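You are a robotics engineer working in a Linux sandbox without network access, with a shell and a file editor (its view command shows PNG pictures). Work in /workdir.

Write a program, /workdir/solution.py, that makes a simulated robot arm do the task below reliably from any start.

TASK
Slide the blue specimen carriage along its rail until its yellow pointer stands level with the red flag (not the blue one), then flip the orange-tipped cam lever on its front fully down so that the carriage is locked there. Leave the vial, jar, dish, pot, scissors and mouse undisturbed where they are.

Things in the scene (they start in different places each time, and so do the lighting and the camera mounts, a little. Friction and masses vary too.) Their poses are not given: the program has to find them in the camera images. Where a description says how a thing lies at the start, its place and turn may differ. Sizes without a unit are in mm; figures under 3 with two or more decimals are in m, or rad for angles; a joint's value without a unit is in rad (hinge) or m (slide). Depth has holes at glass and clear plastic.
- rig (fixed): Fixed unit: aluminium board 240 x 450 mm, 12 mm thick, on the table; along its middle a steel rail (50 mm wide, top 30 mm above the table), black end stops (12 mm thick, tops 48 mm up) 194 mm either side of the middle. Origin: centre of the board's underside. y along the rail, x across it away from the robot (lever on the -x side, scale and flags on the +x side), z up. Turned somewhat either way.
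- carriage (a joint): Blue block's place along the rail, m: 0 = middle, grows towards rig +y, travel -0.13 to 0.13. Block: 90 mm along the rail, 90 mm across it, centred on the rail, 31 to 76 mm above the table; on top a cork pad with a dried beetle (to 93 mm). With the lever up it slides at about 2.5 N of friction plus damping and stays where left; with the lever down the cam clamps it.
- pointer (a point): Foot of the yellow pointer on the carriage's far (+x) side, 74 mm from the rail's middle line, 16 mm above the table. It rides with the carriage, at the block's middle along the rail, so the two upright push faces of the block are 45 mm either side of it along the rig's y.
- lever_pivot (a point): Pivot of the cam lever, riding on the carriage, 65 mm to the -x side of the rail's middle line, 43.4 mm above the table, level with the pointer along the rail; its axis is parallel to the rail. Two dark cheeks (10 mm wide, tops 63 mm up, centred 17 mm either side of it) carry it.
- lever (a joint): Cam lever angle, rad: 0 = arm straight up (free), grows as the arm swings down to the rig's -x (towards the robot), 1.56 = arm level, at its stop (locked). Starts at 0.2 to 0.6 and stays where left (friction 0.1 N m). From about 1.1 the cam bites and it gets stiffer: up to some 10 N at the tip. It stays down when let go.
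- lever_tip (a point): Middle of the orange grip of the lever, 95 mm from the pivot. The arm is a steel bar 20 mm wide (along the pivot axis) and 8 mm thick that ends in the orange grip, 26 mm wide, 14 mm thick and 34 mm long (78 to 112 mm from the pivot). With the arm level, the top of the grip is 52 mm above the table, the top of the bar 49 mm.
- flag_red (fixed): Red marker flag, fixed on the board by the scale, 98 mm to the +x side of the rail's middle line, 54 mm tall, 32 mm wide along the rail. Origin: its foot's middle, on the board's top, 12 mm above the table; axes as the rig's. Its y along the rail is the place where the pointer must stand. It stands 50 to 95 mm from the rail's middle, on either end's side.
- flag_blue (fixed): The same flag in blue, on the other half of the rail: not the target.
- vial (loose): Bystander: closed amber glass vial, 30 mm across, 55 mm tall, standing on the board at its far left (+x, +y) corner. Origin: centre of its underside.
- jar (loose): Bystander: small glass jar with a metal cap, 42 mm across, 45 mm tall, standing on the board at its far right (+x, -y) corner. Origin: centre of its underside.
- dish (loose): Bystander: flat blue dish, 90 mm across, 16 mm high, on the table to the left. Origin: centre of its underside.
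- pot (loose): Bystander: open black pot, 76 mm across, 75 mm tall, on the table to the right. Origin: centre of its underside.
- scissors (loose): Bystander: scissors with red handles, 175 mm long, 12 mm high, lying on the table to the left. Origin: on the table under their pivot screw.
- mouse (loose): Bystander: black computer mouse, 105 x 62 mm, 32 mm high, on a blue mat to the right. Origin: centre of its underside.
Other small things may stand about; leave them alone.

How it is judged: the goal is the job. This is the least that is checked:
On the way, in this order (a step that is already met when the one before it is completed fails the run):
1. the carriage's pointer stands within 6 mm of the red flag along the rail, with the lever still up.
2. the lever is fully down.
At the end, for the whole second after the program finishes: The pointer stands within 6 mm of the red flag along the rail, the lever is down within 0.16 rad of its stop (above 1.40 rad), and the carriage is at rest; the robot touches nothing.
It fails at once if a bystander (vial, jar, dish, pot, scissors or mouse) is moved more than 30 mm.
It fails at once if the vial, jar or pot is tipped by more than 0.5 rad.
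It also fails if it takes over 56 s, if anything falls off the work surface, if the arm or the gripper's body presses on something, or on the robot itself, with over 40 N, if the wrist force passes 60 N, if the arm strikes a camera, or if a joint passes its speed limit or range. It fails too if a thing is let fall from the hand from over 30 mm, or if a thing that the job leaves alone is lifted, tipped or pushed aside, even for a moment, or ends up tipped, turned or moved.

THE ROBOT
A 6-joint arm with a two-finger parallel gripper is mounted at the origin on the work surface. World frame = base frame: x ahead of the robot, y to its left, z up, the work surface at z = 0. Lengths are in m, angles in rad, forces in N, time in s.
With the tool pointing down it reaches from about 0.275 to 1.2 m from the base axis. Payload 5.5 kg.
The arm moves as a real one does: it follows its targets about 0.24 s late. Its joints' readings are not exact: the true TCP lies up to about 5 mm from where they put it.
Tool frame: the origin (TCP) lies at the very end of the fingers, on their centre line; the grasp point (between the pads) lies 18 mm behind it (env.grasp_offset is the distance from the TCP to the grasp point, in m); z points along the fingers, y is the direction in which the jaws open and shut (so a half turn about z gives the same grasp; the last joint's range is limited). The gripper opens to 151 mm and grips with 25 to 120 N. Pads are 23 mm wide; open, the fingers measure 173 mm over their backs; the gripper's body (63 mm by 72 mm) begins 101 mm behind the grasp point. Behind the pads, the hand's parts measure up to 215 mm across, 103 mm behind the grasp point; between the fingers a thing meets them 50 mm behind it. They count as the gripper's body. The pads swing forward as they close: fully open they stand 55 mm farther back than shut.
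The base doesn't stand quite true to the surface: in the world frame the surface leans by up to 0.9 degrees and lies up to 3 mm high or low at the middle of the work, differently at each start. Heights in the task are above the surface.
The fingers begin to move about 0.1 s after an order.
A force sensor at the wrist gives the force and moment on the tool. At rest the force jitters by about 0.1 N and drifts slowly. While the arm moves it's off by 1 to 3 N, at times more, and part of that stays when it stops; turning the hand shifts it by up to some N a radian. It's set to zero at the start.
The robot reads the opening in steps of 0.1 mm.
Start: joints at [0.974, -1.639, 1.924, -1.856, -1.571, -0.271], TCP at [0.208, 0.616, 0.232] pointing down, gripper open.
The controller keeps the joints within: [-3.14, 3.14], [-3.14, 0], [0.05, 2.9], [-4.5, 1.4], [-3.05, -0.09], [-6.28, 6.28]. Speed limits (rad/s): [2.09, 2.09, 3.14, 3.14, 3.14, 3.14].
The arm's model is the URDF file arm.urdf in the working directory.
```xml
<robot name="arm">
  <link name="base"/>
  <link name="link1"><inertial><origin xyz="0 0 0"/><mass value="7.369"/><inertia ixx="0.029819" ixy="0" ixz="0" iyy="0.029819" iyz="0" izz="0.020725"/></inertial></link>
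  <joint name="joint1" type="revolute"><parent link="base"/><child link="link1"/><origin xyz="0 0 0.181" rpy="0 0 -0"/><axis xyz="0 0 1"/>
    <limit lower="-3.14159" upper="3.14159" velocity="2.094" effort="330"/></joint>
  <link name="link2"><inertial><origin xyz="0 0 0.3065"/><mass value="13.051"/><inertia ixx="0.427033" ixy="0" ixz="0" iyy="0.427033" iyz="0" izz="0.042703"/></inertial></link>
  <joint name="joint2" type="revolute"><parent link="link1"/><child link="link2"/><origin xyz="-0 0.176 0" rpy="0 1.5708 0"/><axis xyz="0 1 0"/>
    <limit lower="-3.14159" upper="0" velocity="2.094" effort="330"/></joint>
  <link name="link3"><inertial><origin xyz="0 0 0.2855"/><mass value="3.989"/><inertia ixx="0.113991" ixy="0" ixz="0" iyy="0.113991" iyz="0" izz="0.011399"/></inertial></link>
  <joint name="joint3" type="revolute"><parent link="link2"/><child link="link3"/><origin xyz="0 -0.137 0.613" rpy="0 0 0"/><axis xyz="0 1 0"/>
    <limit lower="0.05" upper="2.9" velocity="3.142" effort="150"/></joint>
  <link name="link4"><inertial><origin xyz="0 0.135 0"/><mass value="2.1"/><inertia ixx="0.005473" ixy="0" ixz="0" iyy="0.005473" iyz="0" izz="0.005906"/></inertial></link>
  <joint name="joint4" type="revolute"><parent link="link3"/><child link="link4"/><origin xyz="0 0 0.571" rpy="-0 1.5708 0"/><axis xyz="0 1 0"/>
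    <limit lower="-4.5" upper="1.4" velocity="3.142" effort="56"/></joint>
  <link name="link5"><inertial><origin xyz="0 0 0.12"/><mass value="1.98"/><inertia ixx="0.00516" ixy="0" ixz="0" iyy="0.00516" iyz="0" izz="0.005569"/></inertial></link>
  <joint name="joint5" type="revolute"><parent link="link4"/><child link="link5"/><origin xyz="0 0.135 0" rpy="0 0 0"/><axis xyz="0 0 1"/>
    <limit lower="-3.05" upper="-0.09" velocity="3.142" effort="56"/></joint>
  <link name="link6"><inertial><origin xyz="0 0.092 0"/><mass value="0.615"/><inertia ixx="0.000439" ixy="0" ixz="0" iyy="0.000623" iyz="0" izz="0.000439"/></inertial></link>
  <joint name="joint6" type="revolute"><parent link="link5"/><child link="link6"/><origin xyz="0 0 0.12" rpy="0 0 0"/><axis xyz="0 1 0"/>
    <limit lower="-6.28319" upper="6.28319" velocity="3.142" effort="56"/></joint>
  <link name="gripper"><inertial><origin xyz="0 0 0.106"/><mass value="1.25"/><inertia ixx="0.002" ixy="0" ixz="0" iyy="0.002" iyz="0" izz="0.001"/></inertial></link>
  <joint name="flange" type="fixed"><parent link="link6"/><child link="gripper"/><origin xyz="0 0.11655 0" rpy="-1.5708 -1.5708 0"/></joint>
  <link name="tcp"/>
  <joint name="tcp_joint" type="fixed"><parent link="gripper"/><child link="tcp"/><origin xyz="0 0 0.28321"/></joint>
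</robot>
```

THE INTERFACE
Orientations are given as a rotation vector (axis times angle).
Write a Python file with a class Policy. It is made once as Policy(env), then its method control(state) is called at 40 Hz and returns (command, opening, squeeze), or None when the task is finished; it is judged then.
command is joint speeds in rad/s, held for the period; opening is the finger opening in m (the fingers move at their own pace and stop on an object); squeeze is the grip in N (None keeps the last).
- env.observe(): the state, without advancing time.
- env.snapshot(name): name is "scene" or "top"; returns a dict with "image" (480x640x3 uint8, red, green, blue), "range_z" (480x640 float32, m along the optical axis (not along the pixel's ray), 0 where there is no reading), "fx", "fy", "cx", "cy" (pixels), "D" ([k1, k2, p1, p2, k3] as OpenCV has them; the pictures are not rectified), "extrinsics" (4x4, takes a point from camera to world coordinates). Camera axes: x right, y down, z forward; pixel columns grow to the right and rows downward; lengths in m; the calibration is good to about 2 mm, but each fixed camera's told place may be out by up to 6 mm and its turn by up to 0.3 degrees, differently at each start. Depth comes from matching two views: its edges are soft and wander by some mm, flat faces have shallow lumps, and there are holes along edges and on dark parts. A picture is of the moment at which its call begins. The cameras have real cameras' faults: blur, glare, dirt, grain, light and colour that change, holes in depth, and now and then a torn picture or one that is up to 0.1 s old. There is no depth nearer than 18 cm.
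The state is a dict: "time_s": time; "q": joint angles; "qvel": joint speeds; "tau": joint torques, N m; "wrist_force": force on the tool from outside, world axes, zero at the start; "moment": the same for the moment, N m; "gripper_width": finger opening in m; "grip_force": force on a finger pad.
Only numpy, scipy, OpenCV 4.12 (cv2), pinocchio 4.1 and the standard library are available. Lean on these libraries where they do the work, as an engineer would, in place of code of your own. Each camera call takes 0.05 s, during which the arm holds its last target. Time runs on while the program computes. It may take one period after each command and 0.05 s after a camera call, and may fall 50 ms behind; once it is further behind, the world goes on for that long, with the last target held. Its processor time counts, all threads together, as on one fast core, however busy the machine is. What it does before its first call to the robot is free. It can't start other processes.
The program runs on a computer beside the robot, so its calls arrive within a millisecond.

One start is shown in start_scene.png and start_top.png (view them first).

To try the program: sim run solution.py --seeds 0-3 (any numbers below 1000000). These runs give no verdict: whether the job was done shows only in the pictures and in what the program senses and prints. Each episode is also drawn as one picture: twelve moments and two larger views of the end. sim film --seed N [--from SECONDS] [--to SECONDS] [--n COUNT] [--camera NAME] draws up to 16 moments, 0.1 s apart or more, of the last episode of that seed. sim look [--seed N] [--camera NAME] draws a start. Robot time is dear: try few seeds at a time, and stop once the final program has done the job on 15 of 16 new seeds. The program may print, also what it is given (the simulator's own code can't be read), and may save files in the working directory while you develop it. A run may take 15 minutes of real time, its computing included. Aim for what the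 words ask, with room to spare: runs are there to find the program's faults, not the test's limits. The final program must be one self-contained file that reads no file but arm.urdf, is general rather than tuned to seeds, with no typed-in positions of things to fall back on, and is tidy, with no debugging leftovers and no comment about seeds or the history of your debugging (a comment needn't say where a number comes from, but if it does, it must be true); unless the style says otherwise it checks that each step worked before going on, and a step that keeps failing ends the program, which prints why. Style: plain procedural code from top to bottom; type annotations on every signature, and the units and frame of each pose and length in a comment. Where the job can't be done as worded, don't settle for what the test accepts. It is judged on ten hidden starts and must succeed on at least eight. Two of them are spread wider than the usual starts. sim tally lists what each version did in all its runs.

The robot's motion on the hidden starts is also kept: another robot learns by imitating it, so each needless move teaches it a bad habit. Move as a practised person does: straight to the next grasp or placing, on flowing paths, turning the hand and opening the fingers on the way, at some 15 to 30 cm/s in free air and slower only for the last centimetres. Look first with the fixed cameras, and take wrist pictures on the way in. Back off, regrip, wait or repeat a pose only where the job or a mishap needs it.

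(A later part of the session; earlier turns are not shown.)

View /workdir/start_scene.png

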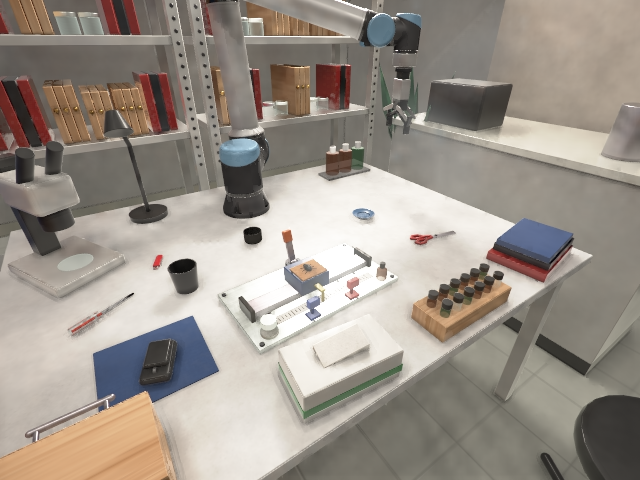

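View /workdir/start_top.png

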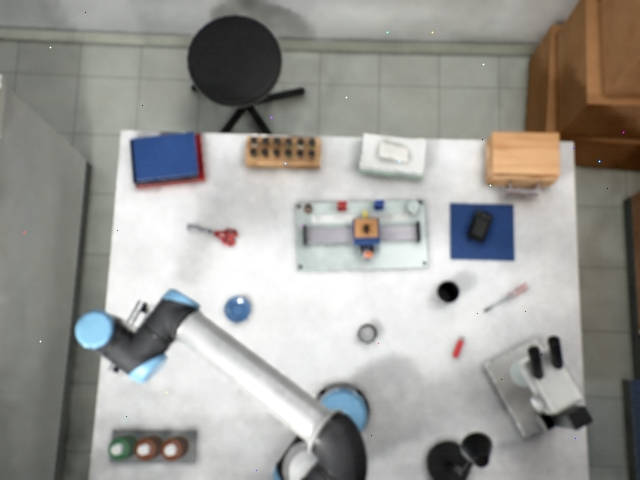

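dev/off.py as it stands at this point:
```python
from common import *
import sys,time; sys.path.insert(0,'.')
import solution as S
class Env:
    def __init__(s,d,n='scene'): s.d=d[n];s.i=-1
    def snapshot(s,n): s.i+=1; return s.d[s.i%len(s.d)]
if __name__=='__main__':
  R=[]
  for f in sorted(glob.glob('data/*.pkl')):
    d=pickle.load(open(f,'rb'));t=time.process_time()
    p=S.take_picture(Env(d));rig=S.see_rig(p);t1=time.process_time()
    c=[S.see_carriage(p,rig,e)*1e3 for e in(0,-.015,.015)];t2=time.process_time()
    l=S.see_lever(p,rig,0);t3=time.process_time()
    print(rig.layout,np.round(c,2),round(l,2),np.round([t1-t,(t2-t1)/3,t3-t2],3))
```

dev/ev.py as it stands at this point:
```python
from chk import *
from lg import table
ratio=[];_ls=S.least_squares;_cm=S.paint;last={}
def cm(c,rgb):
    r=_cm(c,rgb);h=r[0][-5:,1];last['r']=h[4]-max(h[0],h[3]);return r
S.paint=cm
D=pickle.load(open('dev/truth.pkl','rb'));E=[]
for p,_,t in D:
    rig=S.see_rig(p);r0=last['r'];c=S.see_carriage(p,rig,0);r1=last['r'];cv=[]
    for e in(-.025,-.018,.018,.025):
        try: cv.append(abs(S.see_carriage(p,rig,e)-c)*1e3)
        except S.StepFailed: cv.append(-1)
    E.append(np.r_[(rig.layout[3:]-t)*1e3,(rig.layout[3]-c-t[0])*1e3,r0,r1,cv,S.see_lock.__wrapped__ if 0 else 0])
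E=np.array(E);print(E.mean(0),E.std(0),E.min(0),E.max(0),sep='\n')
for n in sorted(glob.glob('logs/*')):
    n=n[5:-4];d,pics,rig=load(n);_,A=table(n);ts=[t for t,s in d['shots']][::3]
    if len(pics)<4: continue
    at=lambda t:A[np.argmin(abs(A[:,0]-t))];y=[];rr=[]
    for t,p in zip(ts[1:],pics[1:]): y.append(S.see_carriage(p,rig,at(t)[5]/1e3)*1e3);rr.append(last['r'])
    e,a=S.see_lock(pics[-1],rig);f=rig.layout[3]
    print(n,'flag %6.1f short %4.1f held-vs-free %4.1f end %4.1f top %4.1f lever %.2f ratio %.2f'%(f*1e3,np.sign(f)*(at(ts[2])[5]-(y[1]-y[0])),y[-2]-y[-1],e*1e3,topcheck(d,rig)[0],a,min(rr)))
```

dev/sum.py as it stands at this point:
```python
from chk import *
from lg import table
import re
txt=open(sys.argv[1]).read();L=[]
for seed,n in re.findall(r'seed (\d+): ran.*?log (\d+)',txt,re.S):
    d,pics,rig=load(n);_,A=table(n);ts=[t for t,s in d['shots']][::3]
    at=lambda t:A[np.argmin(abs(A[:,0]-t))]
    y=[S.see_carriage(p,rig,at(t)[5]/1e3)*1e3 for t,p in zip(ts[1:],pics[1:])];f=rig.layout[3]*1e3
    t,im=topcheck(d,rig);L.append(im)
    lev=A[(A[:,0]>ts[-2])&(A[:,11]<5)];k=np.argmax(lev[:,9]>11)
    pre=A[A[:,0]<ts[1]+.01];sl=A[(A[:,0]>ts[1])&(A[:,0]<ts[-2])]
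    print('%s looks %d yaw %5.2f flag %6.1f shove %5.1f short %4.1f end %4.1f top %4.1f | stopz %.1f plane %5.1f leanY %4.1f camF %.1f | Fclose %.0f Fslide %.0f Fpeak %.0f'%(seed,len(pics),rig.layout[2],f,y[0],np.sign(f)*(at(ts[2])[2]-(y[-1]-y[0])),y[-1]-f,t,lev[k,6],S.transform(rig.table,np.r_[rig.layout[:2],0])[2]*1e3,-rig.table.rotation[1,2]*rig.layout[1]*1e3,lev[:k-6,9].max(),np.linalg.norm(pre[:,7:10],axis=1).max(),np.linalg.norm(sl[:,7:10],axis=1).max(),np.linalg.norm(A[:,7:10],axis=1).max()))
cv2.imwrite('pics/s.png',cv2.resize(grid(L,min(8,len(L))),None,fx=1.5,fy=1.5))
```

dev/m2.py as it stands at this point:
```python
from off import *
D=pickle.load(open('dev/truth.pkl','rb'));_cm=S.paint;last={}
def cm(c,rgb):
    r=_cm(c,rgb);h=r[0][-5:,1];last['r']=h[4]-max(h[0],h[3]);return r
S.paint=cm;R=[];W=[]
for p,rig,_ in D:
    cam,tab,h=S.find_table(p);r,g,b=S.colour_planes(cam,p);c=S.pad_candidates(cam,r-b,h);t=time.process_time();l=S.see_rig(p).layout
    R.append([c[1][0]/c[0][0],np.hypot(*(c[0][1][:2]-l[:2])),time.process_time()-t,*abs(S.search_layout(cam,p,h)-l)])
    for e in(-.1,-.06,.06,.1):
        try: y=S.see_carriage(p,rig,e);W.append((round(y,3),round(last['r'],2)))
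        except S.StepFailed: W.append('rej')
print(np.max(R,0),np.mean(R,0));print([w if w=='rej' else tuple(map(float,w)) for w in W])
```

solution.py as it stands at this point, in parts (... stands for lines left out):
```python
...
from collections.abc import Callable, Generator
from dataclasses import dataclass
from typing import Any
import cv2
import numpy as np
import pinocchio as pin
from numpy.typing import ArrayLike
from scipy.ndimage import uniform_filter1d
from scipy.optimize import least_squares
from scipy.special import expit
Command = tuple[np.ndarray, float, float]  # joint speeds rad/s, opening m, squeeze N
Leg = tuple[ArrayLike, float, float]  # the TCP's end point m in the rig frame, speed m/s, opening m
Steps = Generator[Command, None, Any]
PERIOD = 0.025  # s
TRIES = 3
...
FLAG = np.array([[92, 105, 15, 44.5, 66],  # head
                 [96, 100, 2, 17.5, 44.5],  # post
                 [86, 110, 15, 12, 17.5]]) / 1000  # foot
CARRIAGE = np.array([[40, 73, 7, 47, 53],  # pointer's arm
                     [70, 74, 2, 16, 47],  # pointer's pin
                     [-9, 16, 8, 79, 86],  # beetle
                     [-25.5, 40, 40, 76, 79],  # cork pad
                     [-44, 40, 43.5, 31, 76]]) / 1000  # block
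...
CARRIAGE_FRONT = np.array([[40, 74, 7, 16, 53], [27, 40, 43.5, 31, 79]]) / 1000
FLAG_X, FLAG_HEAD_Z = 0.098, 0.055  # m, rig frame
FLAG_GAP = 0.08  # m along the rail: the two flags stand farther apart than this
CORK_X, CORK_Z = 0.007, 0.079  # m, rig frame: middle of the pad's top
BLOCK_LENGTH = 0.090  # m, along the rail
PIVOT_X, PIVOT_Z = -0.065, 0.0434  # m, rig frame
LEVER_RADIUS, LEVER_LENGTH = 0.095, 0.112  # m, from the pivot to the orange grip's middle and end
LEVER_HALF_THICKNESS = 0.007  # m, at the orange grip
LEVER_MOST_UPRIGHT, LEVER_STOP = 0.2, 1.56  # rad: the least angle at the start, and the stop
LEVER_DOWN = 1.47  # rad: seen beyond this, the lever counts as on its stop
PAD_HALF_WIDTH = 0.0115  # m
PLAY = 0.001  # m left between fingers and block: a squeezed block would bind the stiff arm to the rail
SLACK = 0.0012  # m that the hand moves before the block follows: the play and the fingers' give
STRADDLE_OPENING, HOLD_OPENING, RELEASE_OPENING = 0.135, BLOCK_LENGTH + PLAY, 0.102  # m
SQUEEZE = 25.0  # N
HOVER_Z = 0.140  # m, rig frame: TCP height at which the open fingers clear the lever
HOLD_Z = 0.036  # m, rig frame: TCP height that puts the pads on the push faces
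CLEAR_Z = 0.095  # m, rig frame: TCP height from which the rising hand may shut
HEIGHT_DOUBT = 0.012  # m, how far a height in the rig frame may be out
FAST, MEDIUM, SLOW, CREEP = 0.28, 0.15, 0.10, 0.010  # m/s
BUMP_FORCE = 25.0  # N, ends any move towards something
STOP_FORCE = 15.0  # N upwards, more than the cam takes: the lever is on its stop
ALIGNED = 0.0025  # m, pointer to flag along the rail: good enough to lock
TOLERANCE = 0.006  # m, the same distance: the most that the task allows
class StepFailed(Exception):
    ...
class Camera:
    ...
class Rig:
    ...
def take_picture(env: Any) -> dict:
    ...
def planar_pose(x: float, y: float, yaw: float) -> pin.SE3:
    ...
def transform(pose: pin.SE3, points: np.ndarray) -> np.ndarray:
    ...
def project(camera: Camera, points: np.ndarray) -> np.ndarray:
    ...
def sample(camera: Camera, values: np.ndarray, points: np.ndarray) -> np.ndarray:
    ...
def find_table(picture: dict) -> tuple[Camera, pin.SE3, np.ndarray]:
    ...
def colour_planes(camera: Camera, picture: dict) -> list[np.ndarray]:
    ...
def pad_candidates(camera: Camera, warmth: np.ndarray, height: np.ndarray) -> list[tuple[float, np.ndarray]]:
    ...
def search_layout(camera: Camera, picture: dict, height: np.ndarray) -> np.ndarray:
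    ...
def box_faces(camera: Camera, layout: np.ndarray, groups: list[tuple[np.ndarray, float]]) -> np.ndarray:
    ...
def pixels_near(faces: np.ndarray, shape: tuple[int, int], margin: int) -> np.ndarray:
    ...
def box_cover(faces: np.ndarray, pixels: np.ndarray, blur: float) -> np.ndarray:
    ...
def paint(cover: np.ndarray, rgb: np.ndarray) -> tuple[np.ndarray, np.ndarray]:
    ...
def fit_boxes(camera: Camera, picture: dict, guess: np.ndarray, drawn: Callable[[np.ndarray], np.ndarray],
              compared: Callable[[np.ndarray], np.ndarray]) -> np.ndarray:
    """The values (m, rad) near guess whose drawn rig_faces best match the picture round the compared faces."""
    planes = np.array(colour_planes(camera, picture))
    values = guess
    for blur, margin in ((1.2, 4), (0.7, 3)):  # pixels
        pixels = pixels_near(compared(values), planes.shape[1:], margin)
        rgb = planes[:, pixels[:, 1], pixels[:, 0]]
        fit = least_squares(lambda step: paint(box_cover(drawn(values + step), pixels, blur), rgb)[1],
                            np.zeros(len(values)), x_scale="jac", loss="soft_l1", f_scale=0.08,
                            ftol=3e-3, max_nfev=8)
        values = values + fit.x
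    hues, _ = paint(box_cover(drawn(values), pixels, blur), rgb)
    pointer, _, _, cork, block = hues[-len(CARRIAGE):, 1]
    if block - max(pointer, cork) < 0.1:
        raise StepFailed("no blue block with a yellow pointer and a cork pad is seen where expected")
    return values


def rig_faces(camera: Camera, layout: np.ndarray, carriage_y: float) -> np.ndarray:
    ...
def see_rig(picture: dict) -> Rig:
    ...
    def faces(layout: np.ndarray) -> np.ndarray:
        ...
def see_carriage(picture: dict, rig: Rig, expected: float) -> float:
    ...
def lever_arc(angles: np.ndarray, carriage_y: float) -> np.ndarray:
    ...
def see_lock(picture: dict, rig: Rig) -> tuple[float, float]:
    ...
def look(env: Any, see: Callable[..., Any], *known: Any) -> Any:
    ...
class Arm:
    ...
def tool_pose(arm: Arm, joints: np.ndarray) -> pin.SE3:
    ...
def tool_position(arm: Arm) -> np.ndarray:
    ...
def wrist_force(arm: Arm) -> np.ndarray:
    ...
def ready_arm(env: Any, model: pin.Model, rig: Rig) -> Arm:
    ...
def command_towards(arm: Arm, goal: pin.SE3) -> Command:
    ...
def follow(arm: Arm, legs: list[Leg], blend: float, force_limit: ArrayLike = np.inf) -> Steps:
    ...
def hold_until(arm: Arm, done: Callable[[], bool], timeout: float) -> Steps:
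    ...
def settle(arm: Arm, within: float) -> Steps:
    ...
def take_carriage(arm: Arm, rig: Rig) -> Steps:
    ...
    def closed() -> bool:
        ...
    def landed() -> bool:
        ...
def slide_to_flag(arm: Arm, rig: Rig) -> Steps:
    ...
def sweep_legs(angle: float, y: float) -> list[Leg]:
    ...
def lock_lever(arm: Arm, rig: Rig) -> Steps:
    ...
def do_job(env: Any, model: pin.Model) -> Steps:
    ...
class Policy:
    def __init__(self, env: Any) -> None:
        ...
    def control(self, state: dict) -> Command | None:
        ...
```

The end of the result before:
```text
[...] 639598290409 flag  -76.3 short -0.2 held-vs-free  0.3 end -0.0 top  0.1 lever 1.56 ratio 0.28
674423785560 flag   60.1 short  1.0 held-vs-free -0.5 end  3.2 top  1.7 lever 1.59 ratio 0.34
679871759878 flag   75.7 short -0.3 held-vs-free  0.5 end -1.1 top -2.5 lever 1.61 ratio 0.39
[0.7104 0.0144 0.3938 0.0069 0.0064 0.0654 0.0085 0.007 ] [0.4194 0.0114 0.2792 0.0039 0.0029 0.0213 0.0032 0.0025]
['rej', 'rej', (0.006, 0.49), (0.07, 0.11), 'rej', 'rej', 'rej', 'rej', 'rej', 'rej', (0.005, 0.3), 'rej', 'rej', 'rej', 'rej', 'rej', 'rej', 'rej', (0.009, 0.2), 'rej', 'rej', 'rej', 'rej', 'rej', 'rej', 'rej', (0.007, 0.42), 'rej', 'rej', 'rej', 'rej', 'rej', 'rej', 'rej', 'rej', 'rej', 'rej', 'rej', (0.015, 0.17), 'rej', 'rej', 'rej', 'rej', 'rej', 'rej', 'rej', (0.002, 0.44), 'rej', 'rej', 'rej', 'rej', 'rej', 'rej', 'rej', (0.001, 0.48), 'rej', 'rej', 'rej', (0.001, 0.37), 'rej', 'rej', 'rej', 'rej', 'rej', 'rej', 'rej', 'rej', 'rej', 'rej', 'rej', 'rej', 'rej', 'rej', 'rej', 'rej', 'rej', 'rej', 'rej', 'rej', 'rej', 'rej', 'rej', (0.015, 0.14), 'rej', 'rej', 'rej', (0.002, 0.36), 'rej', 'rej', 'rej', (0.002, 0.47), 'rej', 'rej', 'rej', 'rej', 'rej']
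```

```bash
cd /workdir; sed -i 's/max_nfev=8/max_nfev=15/; s/max(pointer, cork) < 0.1:/max(pointer, cork) < 0.08:/' solution.py; cat > dev/w.py <<'E'
from off import *
D=pickle.load(open('dev/truth.pkl','rb'));p,rig,_=D[10]
q=dict(p,image=(p['image']*[1.15,1,.7]+[15,0,0]).clip(0,255).astype(np.uint8))
cam,tab,h=S.find_table(q);r,g,b=S.colour_planes(cam,q);print(cam.white,S.pad_candidates(cam,r-b,h),S.search_layout(cam,q,h),rig.layout,sep='\n')
E
python3 dev/w.py; cat solution.py
```

```text
[207. 161. 103.]
[(np.float32(0.120301075), array([ 0.56 , -0.065,  0.079])), (np.float32(0.03644003), array([ 0.355, -0.005,  0.079])), (np.float32(0.019774515), array([0.9  , 0.275, 0.079]))]
[ 0.555  -0.0601 -0.78    0.008   0.088 ]
[ 0.5474 -0.0674 -0.1782 -0.0435  0.0638]
"""Slide the specimen carriage to the red flag, then lock it with the cam lever.

The hand takes the block between its fingers and slides it until the scene camera
shows the pointer level with the flag. It then lets go, shuts its fingers and
sweeps the lever down along its arc until it feels the stop.

Units: m, rad, N, s, unless a comment says otherwise. Frames:
  world  the robot's base frame.
  table  the world frame, tilted and raised so that the surface is z = 0.
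  rig    the rig's axes (x across the rail, y along it, z up); the origin is on
         the surface, under the middle of the block where it was first seen.
"""
from collections.abc import Callable, Generator
from dataclasses import dataclass
from typing import Any

import cv2
import numpy as np
import pinocchio as pin
from numpy.typing import ArrayLike
from scipy.ndimage import uniform_filter1d
from scipy.optimize import least_squares
from scipy.special import expit

Command = tuple[np.ndarray, float, float]  # joint speeds rad/s, opening m, squeeze N
Leg = tuple[ArrayLike, float, float]  # the TCP's end point m in the rig frame, speed m/s, opening m
Steps = Generator[Command, None, Any]

PERIOD = 0.025  # s
TRIES = 3

# Coloured parts as boxes, each in front of those after it: x from, x to, half width
# along the rail, z from, z to (rig frame, written in mm). The sizes are those of the
# coloured patches, fitted to pictures from both cameras.
FLAG = np.array([[92, 105, 15, 44.5, 66],  # head
                 [96, 100, 2, 17.5, 44.5],  # post
                 [86, 110, 15, 12, 17.5]]) / 1000  # foot
CARRIAGE = np.array([[40, 73, 7, 47, 53],  # pointer's arm
                     [70, 74, 2, 16, 47],  # pointer's pin
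                     [-9, 16, 8, 79, 86],  # beetle
                     [-25.5, 40, 40, 76, 79],  # cork pad
                     [-44, 40, 43.5, 31, 76]]) / 1000  # block
# The part of the carriage that the hand holding it does not hide, in the same form.
CARRIAGE_FRONT = np.array([[40, 74, 7, 16, 53], [27, 40, 43.5, 31, 79]]) / 1000
FLAG_X, FLAG_HEAD_Z = 0.098, 0.055  # m, rig frame
FLAG_GAP = 0.08  # m along the rail: the two flags stand farther apart than this
CORK_X, CORK_Z = 0.007, 0.079  # m, rig frame: middle of the pad's top
BLOCK_LENGTH = 0.090  # m, along the rail
PIVOT_X, PIVOT_Z = -0.065, 0.0434  # m, rig frame
LEVER_RADIUS, LEVER_LENGTH = 0.095, 0.112  # m, from the pivot to the orange grip's middle and end
LEVER_HALF_THICKNESS = 0.007  # m, at the orange grip
LEVER_MOST_UPRIGHT, LEVER_STOP = 0.2, 1.56  # rad: the least angle at the start, and the stop
LEVER_DOWN = 1.47  # rad: seen beyond this, the lever counts as on its stop

PAD_HALF_WIDTH = 0.0115  # m
PLAY = 0.001  # m left between fingers and block: a squeezed block would bind the stiff arm to the rail
SLACK = 0.0012  # m that the hand moves before the block follows: the play and the fingers' give
STRADDLE_OPENING, HOLD_OPENING, RELEASE_OPENING = 0.135, BLOCK_LENGTH + PLAY, 0.102  # m
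SQUEEZE = 25.0  # N
HOVER_Z = 0.140  # m, rig frame: TCP height at which the open fingers clear the lever
HOLD_Z = 0.036  # m, rig frame: TCP height that puts the pads on the push faces
CLEAR_Z = 0.095  # m, rig frame: TCP height from which the rising hand may shut
HEIGHT_DOUBT = 0.012  # m, how far a height in the rig frame may be out
FAST, MEDIUM, SLOW, CREEP = 0.28, 0.15, 0.10, 0.010  # m/s
BUMP_FORCE = 25.0  # N, ends any move towards something
STOP_FORCE = 15.0  # N upwards, more than the cam takes: the lever is on its stop
ALIGNED = 0.0025  # m, pointer to flag along the rail: good enough to lock
TOLERANCE = 0.006  # m, the same distance: the most that the task allows


class StepFailed(Exception):
    """A step could not be done; the message says why."""


# ---------------------------------------------------------------- seeing

@dataclass
class Camera:
    matrix: np.ndarray  # 3x3, pixels
    distortion: np.ndarray  # OpenCV's five coefficients
    in_table: pin.SE3  # the camera's pose, table frame, m
    white: np.ndarray  # the table's red, green and blue, 0 to 255


@dataclass
class Rig:
    camera: Camera
    table: pin.SE3  # the table frame's pose, world frame, m
    layout: np.ndarray  # origin x, y (m) and yaw (rad), table frame; red and blue flag y (m), rig frame


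def take_picture(env: Any) -> dict:
    """A scene snapshot, as the median of three so that a torn or stale one drops out."""
    shots = [env.snapshot("scene") for _ in range(3)]
    picture = dict(shots[-1])
    for key in ("image", "range_z"):
        a, b, c = (shot[key] for shot in shots)
        picture[key] = np.maximum(np.minimum(a, b), np.minimum(np.maximum(a, b), c))
    return picture


def planar_pose(x: float, y: float, yaw: float) -> pin.SE3:
    """The pose on the surface at x, y (m), turned by yaw (rad); table frame."""
    return pin.SE3(pin.rpy.rpyToMatrix(0.0, 0.0, yaw), np.array([x, y, 0.0]))


def transform(pose: pin.SE3, points: np.ndarray) -> np.ndarray:
    """Points (..., 3), m, taken from the pose's own frame to the frame it is given in."""
    return points @ pose.rotation.T + pose.translation


def project(camera: Camera, points: np.ndarray) -> np.ndarray:
    """Pixels (..., 2) of points (..., 3), m, table frame."""
    local = transform(camera.in_table.inverse(), points).reshape(-1, 3)
    pixels, _ = cv2.projectPoints(local, np.zeros(3), np.zeros(3), camera.matrix, camera.distortion)
    return pixels.reshape(*points.shape[:-1], 2)


def sample(camera: Camera, values: np.ndarray, points: np.ndarray) -> np.ndarray:
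    """An image's values where a grid of points (n, m, 3), m, table frame, appears in it."""
    return cv2.remap(values, project(camera, points).astype(np.float32), None, cv2.INTER_LINEAR)


def find_table(picture: dict) -> tuple[Camera, pin.SE3, np.ndarray]:
    """The camera, the table's pose (world frame) and each pixel's height (m, table frame, NaN in holes)."""
    matrix = np.array([[picture["fx"], 0, picture["cx"]], [0, picture["fy"], picture["cy"]], [0, 0, 1.0]])
    distortion = np.array(picture["D"], float)
    in_world = pin.SE3(np.array(picture["extrinsics"], float))
    depth = np.where(picture["range_z"] > 0, picture["range_z"], np.nan)[::2, ::2]
    pixels = 2.0 * np.dstack(np.indices(depth.shape)[::-1])
    rays = cv2.undistortPoints(pixels.reshape(-1, 1, 2), matrix, distortion).reshape(pixels.shape)
    points = transform(in_world, np.dstack([rays * depth[..., None], depth]))

    near = (np.abs(points[..., 2]) < 0.04) & (np.hypot(points[..., 0], points[..., 1]) < 1.0)
    if near.sum() < 1000:
        raise StepFailed("the table is not seen")
    design, heights = np.c_[points[near, :2], np.ones(near.sum())], points[near, 2]
    flat = np.ones(len(heights), bool)
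    for band in (0.02, 0.01, 0.006, 0.004, 0.004):  # m
        plane = np.linalg.lstsq(design[flat], heights[flat], rcond=None)[0]
        flat = np.abs(heights - design @ plane) < band
    table = pin.SE3(pin.exp3(np.array([plane[1], -plane[0], 0.0])), np.array([0.0, 0.0, plane[2]]))

    white = np.median(picture["image"][::2, ::2][near][flat], axis=0).astype(np.float32)
    height = transform(table.inverse(), points)[..., 2]
    height = cv2.resize(height, None, fx=2, fy=2, interpolation=cv2.INTER_NEAREST)
    return Camera(matrix, distortion, table.inverse() * in_world, white), table, height


def colour_planes(camera: Camera, picture: dict) -> list[np.ndarray]:
    """The picture's red, green and blue, smoothed against grain, as shares of the table's."""
    return cv2.split(cv2.GaussianBlur(picture["image"] / camera.white, (0, 0), 0.8))


def pad_candidates(camera: Camera, warmth: np.ndarray, height: np.ndarray) -> list[tuple[float, np.ndarray]]:
    """Scores and points (m, table frame) of the patches most like the cork pad: high, and warmer than round about."""
    x, y = np.mgrid[0.28:1.0:0.005, -0.5:0.5:0.005]  # m, table frame: where the arm can work
    grid = np.dstack([x, y, np.full_like(x, CORK_Z)])
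    pad_high = ~(np.abs(height - CORK_Z) > 0.015)
    maps = sample(camera, np.dstack([warmth, pad_high]), grid)
    score = (cv2.blur(maps, (13, 13)) - cv2.blur(maps, (27, 27))).clip(0).prod(axis=2)
    candidates = []
    for _ in range(3):
        peak = np.unravel_index(score.argmax(), score.shape)
        candidates.append((score[peak], grid[peak]))
        score[np.hypot(x - x[peak], y - y[peak]) < BLOCK_LENGTH] = 0
    return candidates


def search_layout(camera: Camera, picture: dict, height: np.ndarray) -> np.ndarray:
    """A rough Rig.layout: the cork pad that has a red and a blue flag in line beside it."""
    r, g, b = colour_planes(camera, picture)
    raised = ~((height < 0.025) | (height > 0.1))
    flags = np.dstack([np.minimum(r - g, r - 2 * g + b) * raised, (b - r) * raised]).clip(0)
    flags = cv2.GaussianBlur(flags, (0, 0), 2.5)
    yaw, along = np.mgrid[-0.8:0.8:0.02, -0.24:0.24:0.004]  # rad, table frame; m, rig frame
    across = FLAG_X - CORK_X
    heads = np.dstack([across * np.cos(yaw) - along * np.sin(yaw), across * np.sin(yaw) + along * np.cos(yaw),
                       np.full_like(yaw, FLAG_HEAD_Z - CORK_Z)])  # m from the pad, table axes
    layout, best_score = None, 0.0
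    for pad_score, pad in pad_candidates(camera, r - b, height):
        red, blue = cv2.split(sample(camera, flags, pad + heads))
        red_y = along[0, red.argmax(axis=1)]  # m, rig frame, for each yaw
        blue *= np.abs(along - red_y[:, None]) > FLAG_GAP
        row = (red.max(axis=1) * blue.max(axis=1)).argmax()
        flag_score, turn = min(red[row].max(), blue[row].max()), yaw[row, 0]
        if flag_score > 0.06 and pad_score * flag_score > best_score:
            best_score = pad_score * flag_score
            layout = np.array([pad[0] - CORK_X * np.cos(turn), pad[1] - CORK_X * np.sin(turn), turn,
                               red_y[row], along[0, blue[row].argmax()]])
    if layout is None:
        raise StepFailed("no carriage with a red and a blue flag beside it is seen")
    return layout


def box_faces(camera: Camera, layout: np.ndarray, groups: list[tuple[np.ndarray, float]]) -> np.ndarray:
    """Pixel corners (boxes, 3, 4, 2) of the faces towards the camera; each group is boxes at a y (m, rig frame)."""
    pose = planar_pose(*layout[:3])
    low = np.vstack([np.c_[b[:, 0], y - b[:, 2], b[:, 3]] for b, y in groups])
    high = np.vstack([np.c_[b[:, 1], y + b[:, 2], b[:, 4]] for b, y in groups])
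    eye = pose.actInv(camera.in_table.translation)
    near, far = np.where(eye > low, high, low), np.where(eye > low, low, high)
    square = np.array([[0, 0, 0], [0, 1, 0], [0, 1, 1], [0, 0, 1]])
    unit_faces = np.array([np.roll(square, axis, axis=1) for axis in range(3)])
    return project(camera, transform(pose, near[:, None, None] + unit_faces * (far - near)[:, None, None]))


def pixels_near(faces: np.ndarray, shape: tuple[int, int], margin: int) -> np.ndarray:
    """Columns and rows (n, 2) of the pixels on the faces or within margin pixels of them."""
    mask = np.zeros(shape, np.uint8)
    for corners in faces.reshape(-1, 4, 2):
        cv2.fillConvexPoly(mask, corners.round().astype(np.int32), 1)
    mask = cv2.dilate(mask, cv2.getStructuringElement(cv2.MORPH_ELLIPSE, (2 * margin + 1,) * 2))
    if not mask.any():
        raise StepFailed("the rig is outside the picture")
    return np.argwhere(mask)[:, ::-1]


def box_cover(faces: np.ndarray, pixels: np.ndarray, blur: float) -> np.ndarray:
    """The share of each pixel (boxes, n) that shows each box, with edges blurred over blur pixels."""
    edges = np.roll(faces, -1, axis=2) - faces
    normals = edges[..., ::-1] * [1, -1] / np.linalg.norm(edges, axis=-1, keepdims=True)
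    normals *= np.sign((normals * (faces.mean(axis=2, keepdims=True) - faces)).sum(-1, keepdims=True))
    offsets = (normals * faces).sum(-1, keepdims=True)
    low, high = faces.min(axis=(1, 2)) - 4, faces.max(axis=(1, 2)) + 4
    u, v = pixels.T
    cover, uncovered = np.zeros((len(faces), len(pixels))), np.ones(len(pixels))
    for i in range(len(faces)):
        close = np.flatnonzero((u > low[i, 0]) & (u < high[i, 0]) & (v > low[i, 1]) & (v < high[i, 1]))
        inside = expit((normals[i] @ pixels[close].T - offsets[i]) / blur)
        share = (inside[:, :2] + inside[:, 2:] - 1).clip(0).prod(axis=1).sum(axis=0).clip(0, 1)
        cover[i, close] = share * uncovered[close]
        uncovered[close] *= 1 - share
    return cover


def paint(cover: np.ndarray, rgb: np.ndarray) -> tuple[np.ndarray, np.ndarray]:
    """Each box's best hue (redness, blueness) for pixels of colours rgb (3, n), and the misfit that is left.

    The background's hue may vary with its brightness, as it does under glare and tinted light.
    """
    r, g, b = rgb
    hues = np.c_[r - g, b - (r + g) / 2]
    background = 1 - cover.sum(axis=0)
    design = np.vstack([cover, background, background * rgb.mean(axis=0)])
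    best = np.linalg.solve(design @ design.T + 0.01 * np.eye(len(design)), design @ hues)
    return best[:len(cover)], (design.T @ best - hues).ravel()


def fit_boxes(camera: Camera, picture: dict, guess: np.ndarray, drawn: Callable[[np.ndarray], np.ndarray],
              compared: Callable[[np.ndarray], np.ndarray]) -> np.ndarray:
    """The values (m, rad) near guess whose drawn rig_faces best match the picture round the compared faces."""
    planes = np.array(colour_planes(camera, picture))
    values = guess
    for blur, margin in ((1.2, 4), (0.7, 3)):  # pixels
        pixels = pixels_near(compared(values), planes.shape[1:], margin)
        rgb = planes[:, pixels[:, 1], pixels[:, 0]]
        fit = least_squares(lambda step: paint(box_cover(drawn(values + step), pixels, blur), rgb)[1],
                            np.zeros(len(values)), x_scale="jac", loss="soft_l1", f_scale=0.08,
                            ftol=3e-3, max_nfev=15)
        values = values + fit.x
    hues, _ = paint(box_cover(drawn(values), pixels, blur), rgb)
    pointer, _, _, cork, block = hues[-len(CARRIAGE):, 1]
    if block - max(pointer, cork) < 0.08:
        raise StepFailed("no blue block with a yellow pointer and a cork pad is seen where expected")
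    return values


def rig_faces(camera: Camera, layout: np.ndarray, carriage_y: float) -> np.ndarray:
    """Pixel corners of the faces of both flags and of the carriage at carriage_y (m, rig frame)."""
    return box_faces(camera, layout, [(FLAG, layout[3]), (FLAG, layout[4]), (CARRIAGE, carriage_y)])


def see_rig(picture: dict) -> Rig:
    """Find the table, the carriage and the flags."""
    camera, table, height = find_table(picture)

    def faces(layout: np.ndarray) -> np.ndarray:
        return rig_faces(camera, layout, 0.0)

    return Rig(camera, table, fit_boxes(camera, picture, search_layout(camera, picture, height), faces, faces))


def see_carriage(picture: dict, rig: Rig, expected: float) -> float:
    """The pointer's y (m, rig frame), which lies near the expected y."""
    return fit_boxes(rig.camera, picture, np.array([expected]),
                     lambda y: rig_faces(rig.camera, rig.layout, y[0]),
                     lambda y: box_faces(rig.camera, rig.layout, [(CARRIAGE_FRONT, y[0])]))[0]


def lever_arc(angles: np.ndarray, carriage_y: float) -> np.ndarray:
    """The middle of the orange grip's upper face (n, 3), m, rig frame, at each lever angle (rad)."""
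    sin, cos = np.sin(angles), np.cos(angles)
    return np.c_[PIVOT_X - LEVER_RADIUS * sin + LEVER_HALF_THICKNESS * cos, np.full(len(angles), carriage_y),
                 PIVOT_Z + LEVER_RADIUS * cos + LEVER_HALF_THICKNESS * sin]


def see_lock(picture: dict, rig: Rig) -> tuple[float, float]:
    """The pointer's distance past the red flag (m, rig y) and the lever's angle (rad)."""
    carriage_y = see_carriage(picture, rig, rig.layout[3])
    angles = np.arange(-0.2, 2.0, 0.01)
    arc = transform(planar_pose(*rig.layout[:3]), lever_arc(angles, carriage_y))
    r, g, b = colour_planes(rig.camera, picture)
    orange = sample(rig.camera, r - g, arc[None])[0]
    orange -= np.median(orange)
    if orange.max() < 0.06:
        raise StepFailed("the lever's orange grip is not seen")
    return carriage_y - rig.layout[3], float(np.median(angles[orange > 0.6 * orange.max()]))


def look(env: Any, see: Callable[..., Any], *known: Any) -> Any:
    """What see makes of a fresh picture; a picture that it rejects is taken again."""
    for _ in range(TRIES - 1):
        try:
            return see(take_picture(env), *known)
        except StepFailed as reason:
            print(f"Looking again: {reason}.")
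    return see(take_picture(env), *known)


# ---------------------------------------------------------------- moving

@dataclass
class Arm:
    env: Any
    model: pin.Model
    data: pin.Data
    target: np.ndarray  # rad, the joint angles that the commands so far add up to
    opening: float  # m, as last ordered
    rig: pin.SE3  # the rig frame's pose, world frame, m
    down: np.ndarray  # the tool's working rotation, rig frame: fingers down, jaws along the rail


def tool_pose(arm: Arm, joints: np.ndarray) -> pin.SE3:
    """The TCP's pose (m, rig frame) at the joint angles (rad)."""
    pin.framesForwardKinematics(arm.model, arm.data, joints)
    return arm.rig.actInv(arm.data.oMf[arm.model.getFrameId("tcp")])


def tool_position(arm: Arm) -> np.ndarray:
    """Where the joint readings put the TCP now (m, rig frame)."""
    return tool_pose(arm, arm.env.observe()["q"]).translation.copy()


def wrist_force(arm: Arm) -> np.ndarray:
    """The force on the tool (N, rig axes)."""
    return arm.rig.rotation.T @ arm.env.observe()["wrist_force"]


def ready_arm(env: Any, model: pin.Model, rig: Rig) -> Arm:
    """The arm, set to work in the rig frame with the hand turned the shorter way round."""
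    state = env.observe()
    pose = rig.table * planar_pose(*rig.layout[:3])
    # The surface's height is known better from the base than from the camera's mounting.
    pose.translation = pose.translation * [1.0, 1.0, 0.2]
    arm = Arm(env, model, model.createData(), np.array(state["q"]), state["gripper_width"], pose, np.eye(3))
    side = 1.0 if tool_pose(arm, arm.target).rotation[1, 1] > 0 else -1.0
    arm.down = np.diag([-side, side, -1.0])
    return arm


def command_towards(arm: Arm, goal: pin.SE3) -> Command:
    """The command that brings the TCP's target to the goal pose (m, rig frame) in one period."""
    joints = arm.target.copy()
    for _ in range(2):
        error = pin.log6(tool_pose(arm, joints).actInv(goal)).vector
        jacobian = pin.computeFrameJacobian(arm.model, arm.data, joints, arm.model.getFrameId("tcp"))
        joints += np.linalg.solve(jacobian, error)
    speeds = (joints - arm.target) / PERIOD
    speeds /= max(1.0, np.max(np.abs(speeds) / (0.7 * arm.model.velocityLimit)))
    arm.target = arm.target + speeds * PERIOD
    return speeds, arm.opening, SQUEEZE


def follow(arm: Arm, legs: list[Leg], blend: float, force_limit: ArrayLike = np.inf) -> Steps:
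    """Move along the legs in one flowing motion.

    Corners and changes of speed are rounded over blend seconds, and the hand takes its working
    rotation during the first leg. Returns False at once if the wrist force passes the limit
    (N, the same or one each for the rig's axes).
    """
    start = tool_pose(arm, arm.target)
    ends, speeds, openings = zip(*legs)
    knots = np.zeros((len(legs) + 1, 6))  # position m, and rotation vector rad off the working rotation
    knots[0] = np.r_[start.translation, pin.log3(start.rotation @ arm.down.T)]
    knots[1:, :3] = ends
    knot_times = np.r_[0.0, np.cumsum(np.linalg.norm(np.diff(knots[:, :3], axis=0), axis=1) / speeds)]
    times = np.arange(-blend / 2 + PERIOD, knot_times[-1] + blend / 2 + PERIOD, PERIOD)
    path = np.column_stack([np.interp(times, knot_times, column) for column in knots.T])
    for _ in range(2):
        path = uniform_filter1d(path, 2 * round(blend / PERIOD / 4) + 1, axis=0, mode="nearest")
    for time, point in zip(times, path):
        if np.any(np.abs(wrist_force(arm)) > force_limit):
            return False
        arm.opening = openings[np.searchsorted(knot_times[1:-1], time)]
        yield command_towards(arm, pin.SE3(pin.exp3(point[3:]) @ arm.down, point[:3]))
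    return True


def hold_until(arm: Arm, done: Callable[[], bool], timeout: float) -> Steps:
    """Hold the target until done() is true, for at most timeout seconds."""
    for _ in range(round(timeout / PERIOD)):
        if done():
            return
        yield np.zeros(6), arm.opening, SQUEEZE


def settle(arm: Arm, within: float) -> Steps:
    """Let the lagging arm come within a distance (m) of its target."""
    goal = tool_pose(arm, arm.target).translation
    yield from hold_until(arm, lambda: np.linalg.norm(tool_position(arm) - goal) < within, 0.6)


# ---------------------------------------------------------------- the job

def take_carriage(arm: Arm, rig: Rig) -> Steps:
    """Come down astride the block and close in on it, which also centres it between the fingers."""
    def closed() -> bool:
        return arm.env.observe()["gripper_width"] < HOLD_OPENING + PLAY

    def landed() -> bool:
        return wrist_force(arm)[2] > BUMP_FORCE

    y = 0.0  # m, rig frame
    for _ in range(TRIES):
        arrived = yield from follow(arm, [([0.0, y, HOVER_Z], FAST, STRADDLE_OPENING),
                                          ([0.0, y, HOLD_Z], MEDIUM, STRADDLE_OPENING)], 0.6, BUMP_FORCE)
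        if arrived:
            arm.opening = HOLD_OPENING
            yield from hold_until(arm, lambda: closed() or landed(), 1.0)
            if closed() and not landed():
                return
        print("The fingers met something on their way round the block; lifting to look again.")
        x, y, z = tool_position(arm)
        yield from follow(arm, [([x, y, max(z + 0.02, HOVER_Z)], MEDIUM, STRADDLE_OPENING)], 0.1)
        yield from settle(arm, 0.005)
        y = look(arm.env, see_carriage, rig, 0.0)
    raise StepFailed("the fingers could not be closed round the block")


def slide_to_flag(arm: Arm, rig: Rig) -> Steps:
    """Slide the held block until the pointer is seen level with the red flag."""
    flag_y = rig.layout[3]  # m, rig frame
    to_go = flag_y - look(arm.env, see_carriage, rig, tool_position(arm)[1])  # m, rig y
    for _ in range(TRIES):
        goal = tool_pose(arm, arm.target).translation + [0.0, to_go + np.sign(to_go) * SLACK, 0.0]
        if not (yield from follow(arm, [(goal, MEDIUM, HOLD_OPENING)], 0.4, BUMP_FORCE)):
            raise StepFailed("the carriage is jammed")
        yield from settle(arm, 0.001)
        to_go = flag_y - look(arm.env, see_carriage, rig, flag_y)
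        if abs(to_go) < ALIGNED:
            return
    raise StepFailed(f"the pointer stays {1000 * abs(to_go):.1f} mm from the red flag")


def sweep_legs(angle: float, y: float) -> list[Leg]:
    """Legs that push the lever from just behind an angle (rad) onto its stop, at the hand's y (m, rig frame)."""
    # The shut fingertips' leading edge runs along the arc.
    arc = lever_arc(np.linspace(angle - 0.2, LEVER_STOP, 16), y) + [PAD_HALF_WIDTH, 0.0, 0.0]
    doubt = np.array([0.0, 0.0, HEIGHT_DOUBT])
    legs = [(point, SLOW, 0.0) for point in arc if point[2] > arc[-1, 2] + HEIGHT_DOUBT]
    return legs + [(arc[-1] + doubt, SLOW, 0.0), (arc[-1] - doubt, CREEP, 0.0)]


def lock_lever(arm: Arm, rig: Rig) -> Steps:
    """Let go of the block, sweep the lever onto its stop with shut fingers, lift off and check the result."""
    x, y, _ = tool_pose(arm, arm.target).translation  # m, rig frame
    legs = [([x, y, CLEAR_Z], MEDIUM, RELEASE_OPENING), ([x - 0.015, y, CLEAR_Z + 0.033], MEDIUM, 0.0)]
    legs += sweep_legs(LEVER_MOST_UPRIGHT, y)
    for attempt in range(TRIES):
        yield from follow(arm, legs, 0.3, [BUMP_FORCE, BUMP_FORCE, STOP_FORCE + 2.5 * attempt])
        above = tool_position(arm) + [0.0, 0.0, 0.05]
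        yield from follow(arm, [(above, MEDIUM, 0.0)], 0.1)
        yield from settle(arm, 0.01)
        error, angle = look(arm.env, see_lock, rig)
        report = f"the pointer is {1000 * error:+.1f} mm from the red flag and the lever at {angle:.2f} rad"
        if abs(error) > TOLERANCE:
            raise StepFailed(f"the carriage has shifted: {report}")
        if angle > LEVER_DOWN:
            print(f"Locked: {report}.")
            return
        print(f"Not locked yet: {report}.")
        legs = sweep_legs(angle, y)
        behind = legs[0][0]  # m, rig frame
        z = max(above[2], PIVOT_Z + LEVER_LENGTH * np.cos(angle) + 0.025)  # m, rig frame: over the lever's end
        legs = [([above[0], y, z], MEDIUM, 0.0), ([behind[0], y, z], MEDIUM, 0.0)] + legs
    raise StepFailed("the lever does not go fully down")


def do_job(env: Any, model: pin.Model) -> Steps:
    """The whole job, from the first look to the last check."""
    try:
        rig = look(env, see_rig)
        arm = ready_arm(env, model, rig)
        yield from take_carriage(arm, rig)
        yield from slide_to_flag(arm, rig)
        yield from lock_lever(arm, rig)
    except StepFailed as reason:
        print(f"Stopped: {reason}.")


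class Policy:
    def __init__(self, env: Any) -> None:
        self.steps = do_job(env, pin.buildModelFromUrdf("arm.urdf"))

    def control(self, state: dict) -> Command | None:
        return next(self.steps, None)
```

```bash
cd /workdir; python3 - <<'E'
s=open('solution.py').read()
def rep(a,b):
    global s
    assert s.count(a)==1,a
    s=s.replace(a,b)
rep('''def colour_planes(camera: Camera, picture: dict) -> list[np.ndarray]:''','''def colour_planes(camera: Camera, picture: dict) -> tuple[np.ndarray, ...]:''')
rep('''    return cv2.split(cv2.GaussianBlur(picture["image"] / camera.white, (0, 0), 0.8))
''','''    balanced = np.minimum(picture["image"] / camera.white, 255 / camera.white.max())  # highlights stay neutral
    return cv2.split(cv2.GaussianBlur(balanced, (0, 0), 0.8))
''')
rep("raised = ~((height < 0.025) | (height > 0.1))","raised = ~((height < 0.033) | (height > 0.1))  # m, table frame: above the rail, below the lever's grip")
rep("pad_high = ~(np.abs(height - CORK_Z) > 0.015)","pad_high = ~(np.abs(height - CORK_Z) > 0.015)  # m; written so that holes in the depth pass")
rep("    r, g, b = colour_planes(rig.camera, picture)\n    orange","    r, g, _ = colour_planes(rig.camera, picture)\n    orange")
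rep('''    points = transform(in_world, np.dstack([rays * depth[..., None], depth]))
''','''    points = transform(in_world, np.dstack([rays * depth[..., None], depth]))  # m, world frame
''')
rep("    across = FLAG_X - CORK_X\n","    across = FLAG_X - CORK_X  # m, rig x\n")
rep("    eye = pose.actInv(camera.in_table.translation)\n","    eye = pose.actInv(camera.in_table.translation)  # m, rig frame, as are the corners low and high\n")
rep("    angles = np.arange(-0.2, 2.0, 0.01)\n","    angles = np.arange(-0.2, 2.0, 0.01)  # rad\n")
rep("lever_arc(angles, carriage_y))\n","lever_arc(angles, carriage_y))  # m, table frame\n")
rep("    carriage_y = see_carriage(picture, rig, rig.layout[3])\n","    carriage_y = see_carriage(picture, rig, rig.layout[3])  # m, rig frame\n")
rep("    pose = rig.table * planar_pose(*rig.layout[:3])\n    # The surface's height is known better from the base than from the camera's mounting.\n    pose.translation = pose.translation * [1.0, 1.0, 0.2]\n",
    "    pose = rig.table * planar_pose(*rig.layout[:3])  # m, world frame\n    pose.translation = pose.translation * [1.0, 1.0, CAMERA_HEIGHT_WEIGHT]\n")
rep("HEIGHT_DOUBT = 0.012","CAMERA_HEIGHT_WEIGHT = 0.2  # the surface's height as seen, weighed against the surer world z = 0\nHEIGHT_DOUBT = 0.012")
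rep("    start = tool_pose(arm, arm.target)\n","    start = tool_pose(arm, arm.target)  # m, rig frame\n")
rep("    goal = tool_pose(arm, arm.target).translation\n","    goal = tool_pose(arm, arm.target).translation  # m, rig frame\n")
rep("        x, y, z = tool_position(arm)\n","        x, y, z = tool_position(arm)  # m, rig frame\n")
rep('''        goal = tool_pose(arm, arm.target).translation + [0.0, to_go + np.sign(to_go) * SLACK, 0.0]
''','''        travel = to_go + np.sign(to_go) * SLACK  # m, rig y
        goal = tool_pose(arm, arm.target).translation + [0.0, travel, 0.0]  # m, rig frame
''')
rep("    # The shut fingertips' leading edge runs along the arc.\n","    # TCP points (m, rig frame) at which the shut fingertips' leading edge runs along the lever's arc.\n")
rep("HEIGHT_DOUBT])\n","HEIGHT_DOUBT])  # m, rig axes\n")
rep("[0.0, 0.0, 0.05]\n","[0.0, 0.0, 0.05]  # m, rig frame\n")
open('solution.py','w').write(s)
E
export OMP_NUM_THREADS=1 OPENBLAS_NUM_THREADS=1; python3 dev/stress.py; python3 dev/ev.py; python3 dev/m2.py | head -1
cat solution.py dev/tail.py > dev/logged.py; sim run dev/logged.py --seeds 10-13 | tee dev/last.txt | grep -v drawn; python3 dev/sum.py dev/last.txt
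```

```text
dim     rejected 0  mean 0.40 max 1.25 []
over    rejected 0  mean 0.17 max 0.76 []
fog     rejected 0  mean 0.11 max 0.83 []
warm    rejected 0  mean 0.07 max 0.31 []
cold    rejected 0  mean 0.07 max 0.29 []
blur    rejected 0  mean 0.27 max 0.84 []
grain   rejected 0  mean 0.24 max 1.02 []
glareR  rejected 0  mean 0.26 max 0.54 []
glareB  rejected 0  mean 0.27 max 0.84 []
glareC  rejected 0  mean 0.66 max 1.40 []
dirtR   rejected 0  mean 0.24 max 0.70 []
holes   rejected 0  mean 0.00 max 0.01 []
[-0.4959 -0.5655 -0.3115  0.3978  0.3854 -0.0866  0.0077  0.0076  0.0076  0.    ]
[0.9443 1.2758 0.9188 0.0743 0.0782 0.3531 0.0079 0.006  0.0061 0.    ]
[-2.8141 -3.8606 -2.6503  0.2544  0.2477 -1.      0.0004  0.0001  0.      0.    ]
[1.2392 1.9373 1.4756 0.5902 0.5934 0.2735 0.0356 0.0225 0.0231 0.    ]
149021416167 flag  -64.5 short  0.7 held-vs-free -0.1 end -0.1 top -0.5 lever 1.57 ratio 0.23
389478273652 flag  -94.3 short  1.5 held-vs-free  0.7 end  5.0 top  5.0 lever 1.62 ratio 0.27
393285133586 flag  -97.9 short  1.2 held-vs-free  0.1 end  2.8 top  1.4 lever 1.55 ratio 0.48
406810705988 flag  -67.7 short  1.2 held-vs-free  0.0 end  2.2 top  2.3 lever 1.56 ratio 0.34
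635148099739 flag   73.1 short  1.3 held-vs-free -0.5 end -0.1 top -0.2 lever 1.58 ratio 0.41
636659170153 flag  -59.6 short  0.8 held-vs-free  0.3 end  1.9 top  1.0 lever 1.55 ratio 0.43
638609755646 flag   84.8 short  1.4 held-vs-free -0.4 end  1.0 top  3.7 lever 1.58 ratio 0.21
639598290409 flag  -76.3 short -0.2 held-vs-free  0.3 end -0.0 top  0.1 lever 1.56 ratio 0.28
674423785560 flag   60.1 short  1.0 held-vs-free -0.5 end  3.2 top  1.7 lever 1.59 ratio 0.34
679871759878 flag   76.7 short -0.3 held-vs-free  0.5 end -1.8 top -2.7 lever 1.60 ratio 0.38
[0.7104 0.0139 0.4834 0.0066 0.0066 0.0606 0.0064 0.007 ] [0.4239 0.0114 0.3142 0.0037 0.0031 0.0224 0.0034 0.0026]
seed 10: ran (11.92 s, 0.24 s of it while the program computed)
  peaks (forces smoothed over 0.04 s; joint_speed as a share of its limit): {'wrist_N': 28.32, 'joint_speed': 0.3}
  printed:
    Locked: the pointer is +0.4 mm from the red flag and the lever at 1.55 rad.
    log 665649077255 t=10.52 [ 0.5462 -0.0653 -0.1801 -0.0448  0.063 ]
seed 11: ran (12.06 s, 0.26 s of it while the program computed)
  peaks (forces smoothed over 0.04 s; joint_speed as a share of its limit): {'wrist_N': 30.07, 'joint_speed': 0.26}
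  printed:
    Locked: the pointer is -0.3 mm from the red flag and the lever at 1.56 rad.
    log 666886467305 t=10.66 [ 0.5678  0.0873 -0.2339  0.1004 -0.0587]
seed 12: ran (11.38 s, 0.58 s of it while the program computed)
  peaks (forces smoothed over 0.04 s; joint_speed as a share of its limit): {'wrist_N': 30.01, 'joint_speed': 0.25}
  printed:
    Locked: the pointer is -0.2 mm from the red flag and the lever at 1.56 rad.
    log 667296788285 t=9.98 [ 0.5259  0.2038 -0.1628 -0.0713  0.0462]
seed 13: ran (11.3 s, 0.15 s of it while the program computed)
  peaks (forces smoothed over 0.04 s; joint_speed as a share of its limit): {'wrist_N': 26.5, 'joint_speed': 0.27}
  printed:
    Locked: the pointer is +0.4 mm from the red flag and the lever at 1.57 rad.
    log 666092181139 t=9.90 [ 0.5326  0.0849 -0.1209 -0.0456  0.0977]
4 run
10 looks 4 yaw -0.18 flag  -44.8 shove   4.1 short  1.6 end  0.4 top  0.4 | stopz 56.8 plane   0.7 leanY -0.5 camF 6.2 | Fclose 6 Fslide 6 Fpeak 31
11 looks 4 yaw -0.23 flag  100.4 shove  -3.7 short  1.5 end -0.3 top  0.0 | stopz 54.1 plane  -5.4 leanY -0.5 camF 4.7 | Fclose 18 Fslide 8 Fpeak 33
12 looks 4 yaw -0.16 flag  -71.3 shove   0.8 short  1.0 end -0.2 top -0.5 | stopz 58.3 plane  -8.7 leanY -2.1 camF 5.6 | Fclose 4 Fslide 7 Fpeak 34
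13 looks 4 yaw -0.12 flag  -45.6 shove  -0.4 short  1.6 end  0.4 top  0.1 | stopz 56.8 plane  -0.4 leanY  0.2 camF 6.5 | Fclose 3 Fslide 6 Fpeak 28
```

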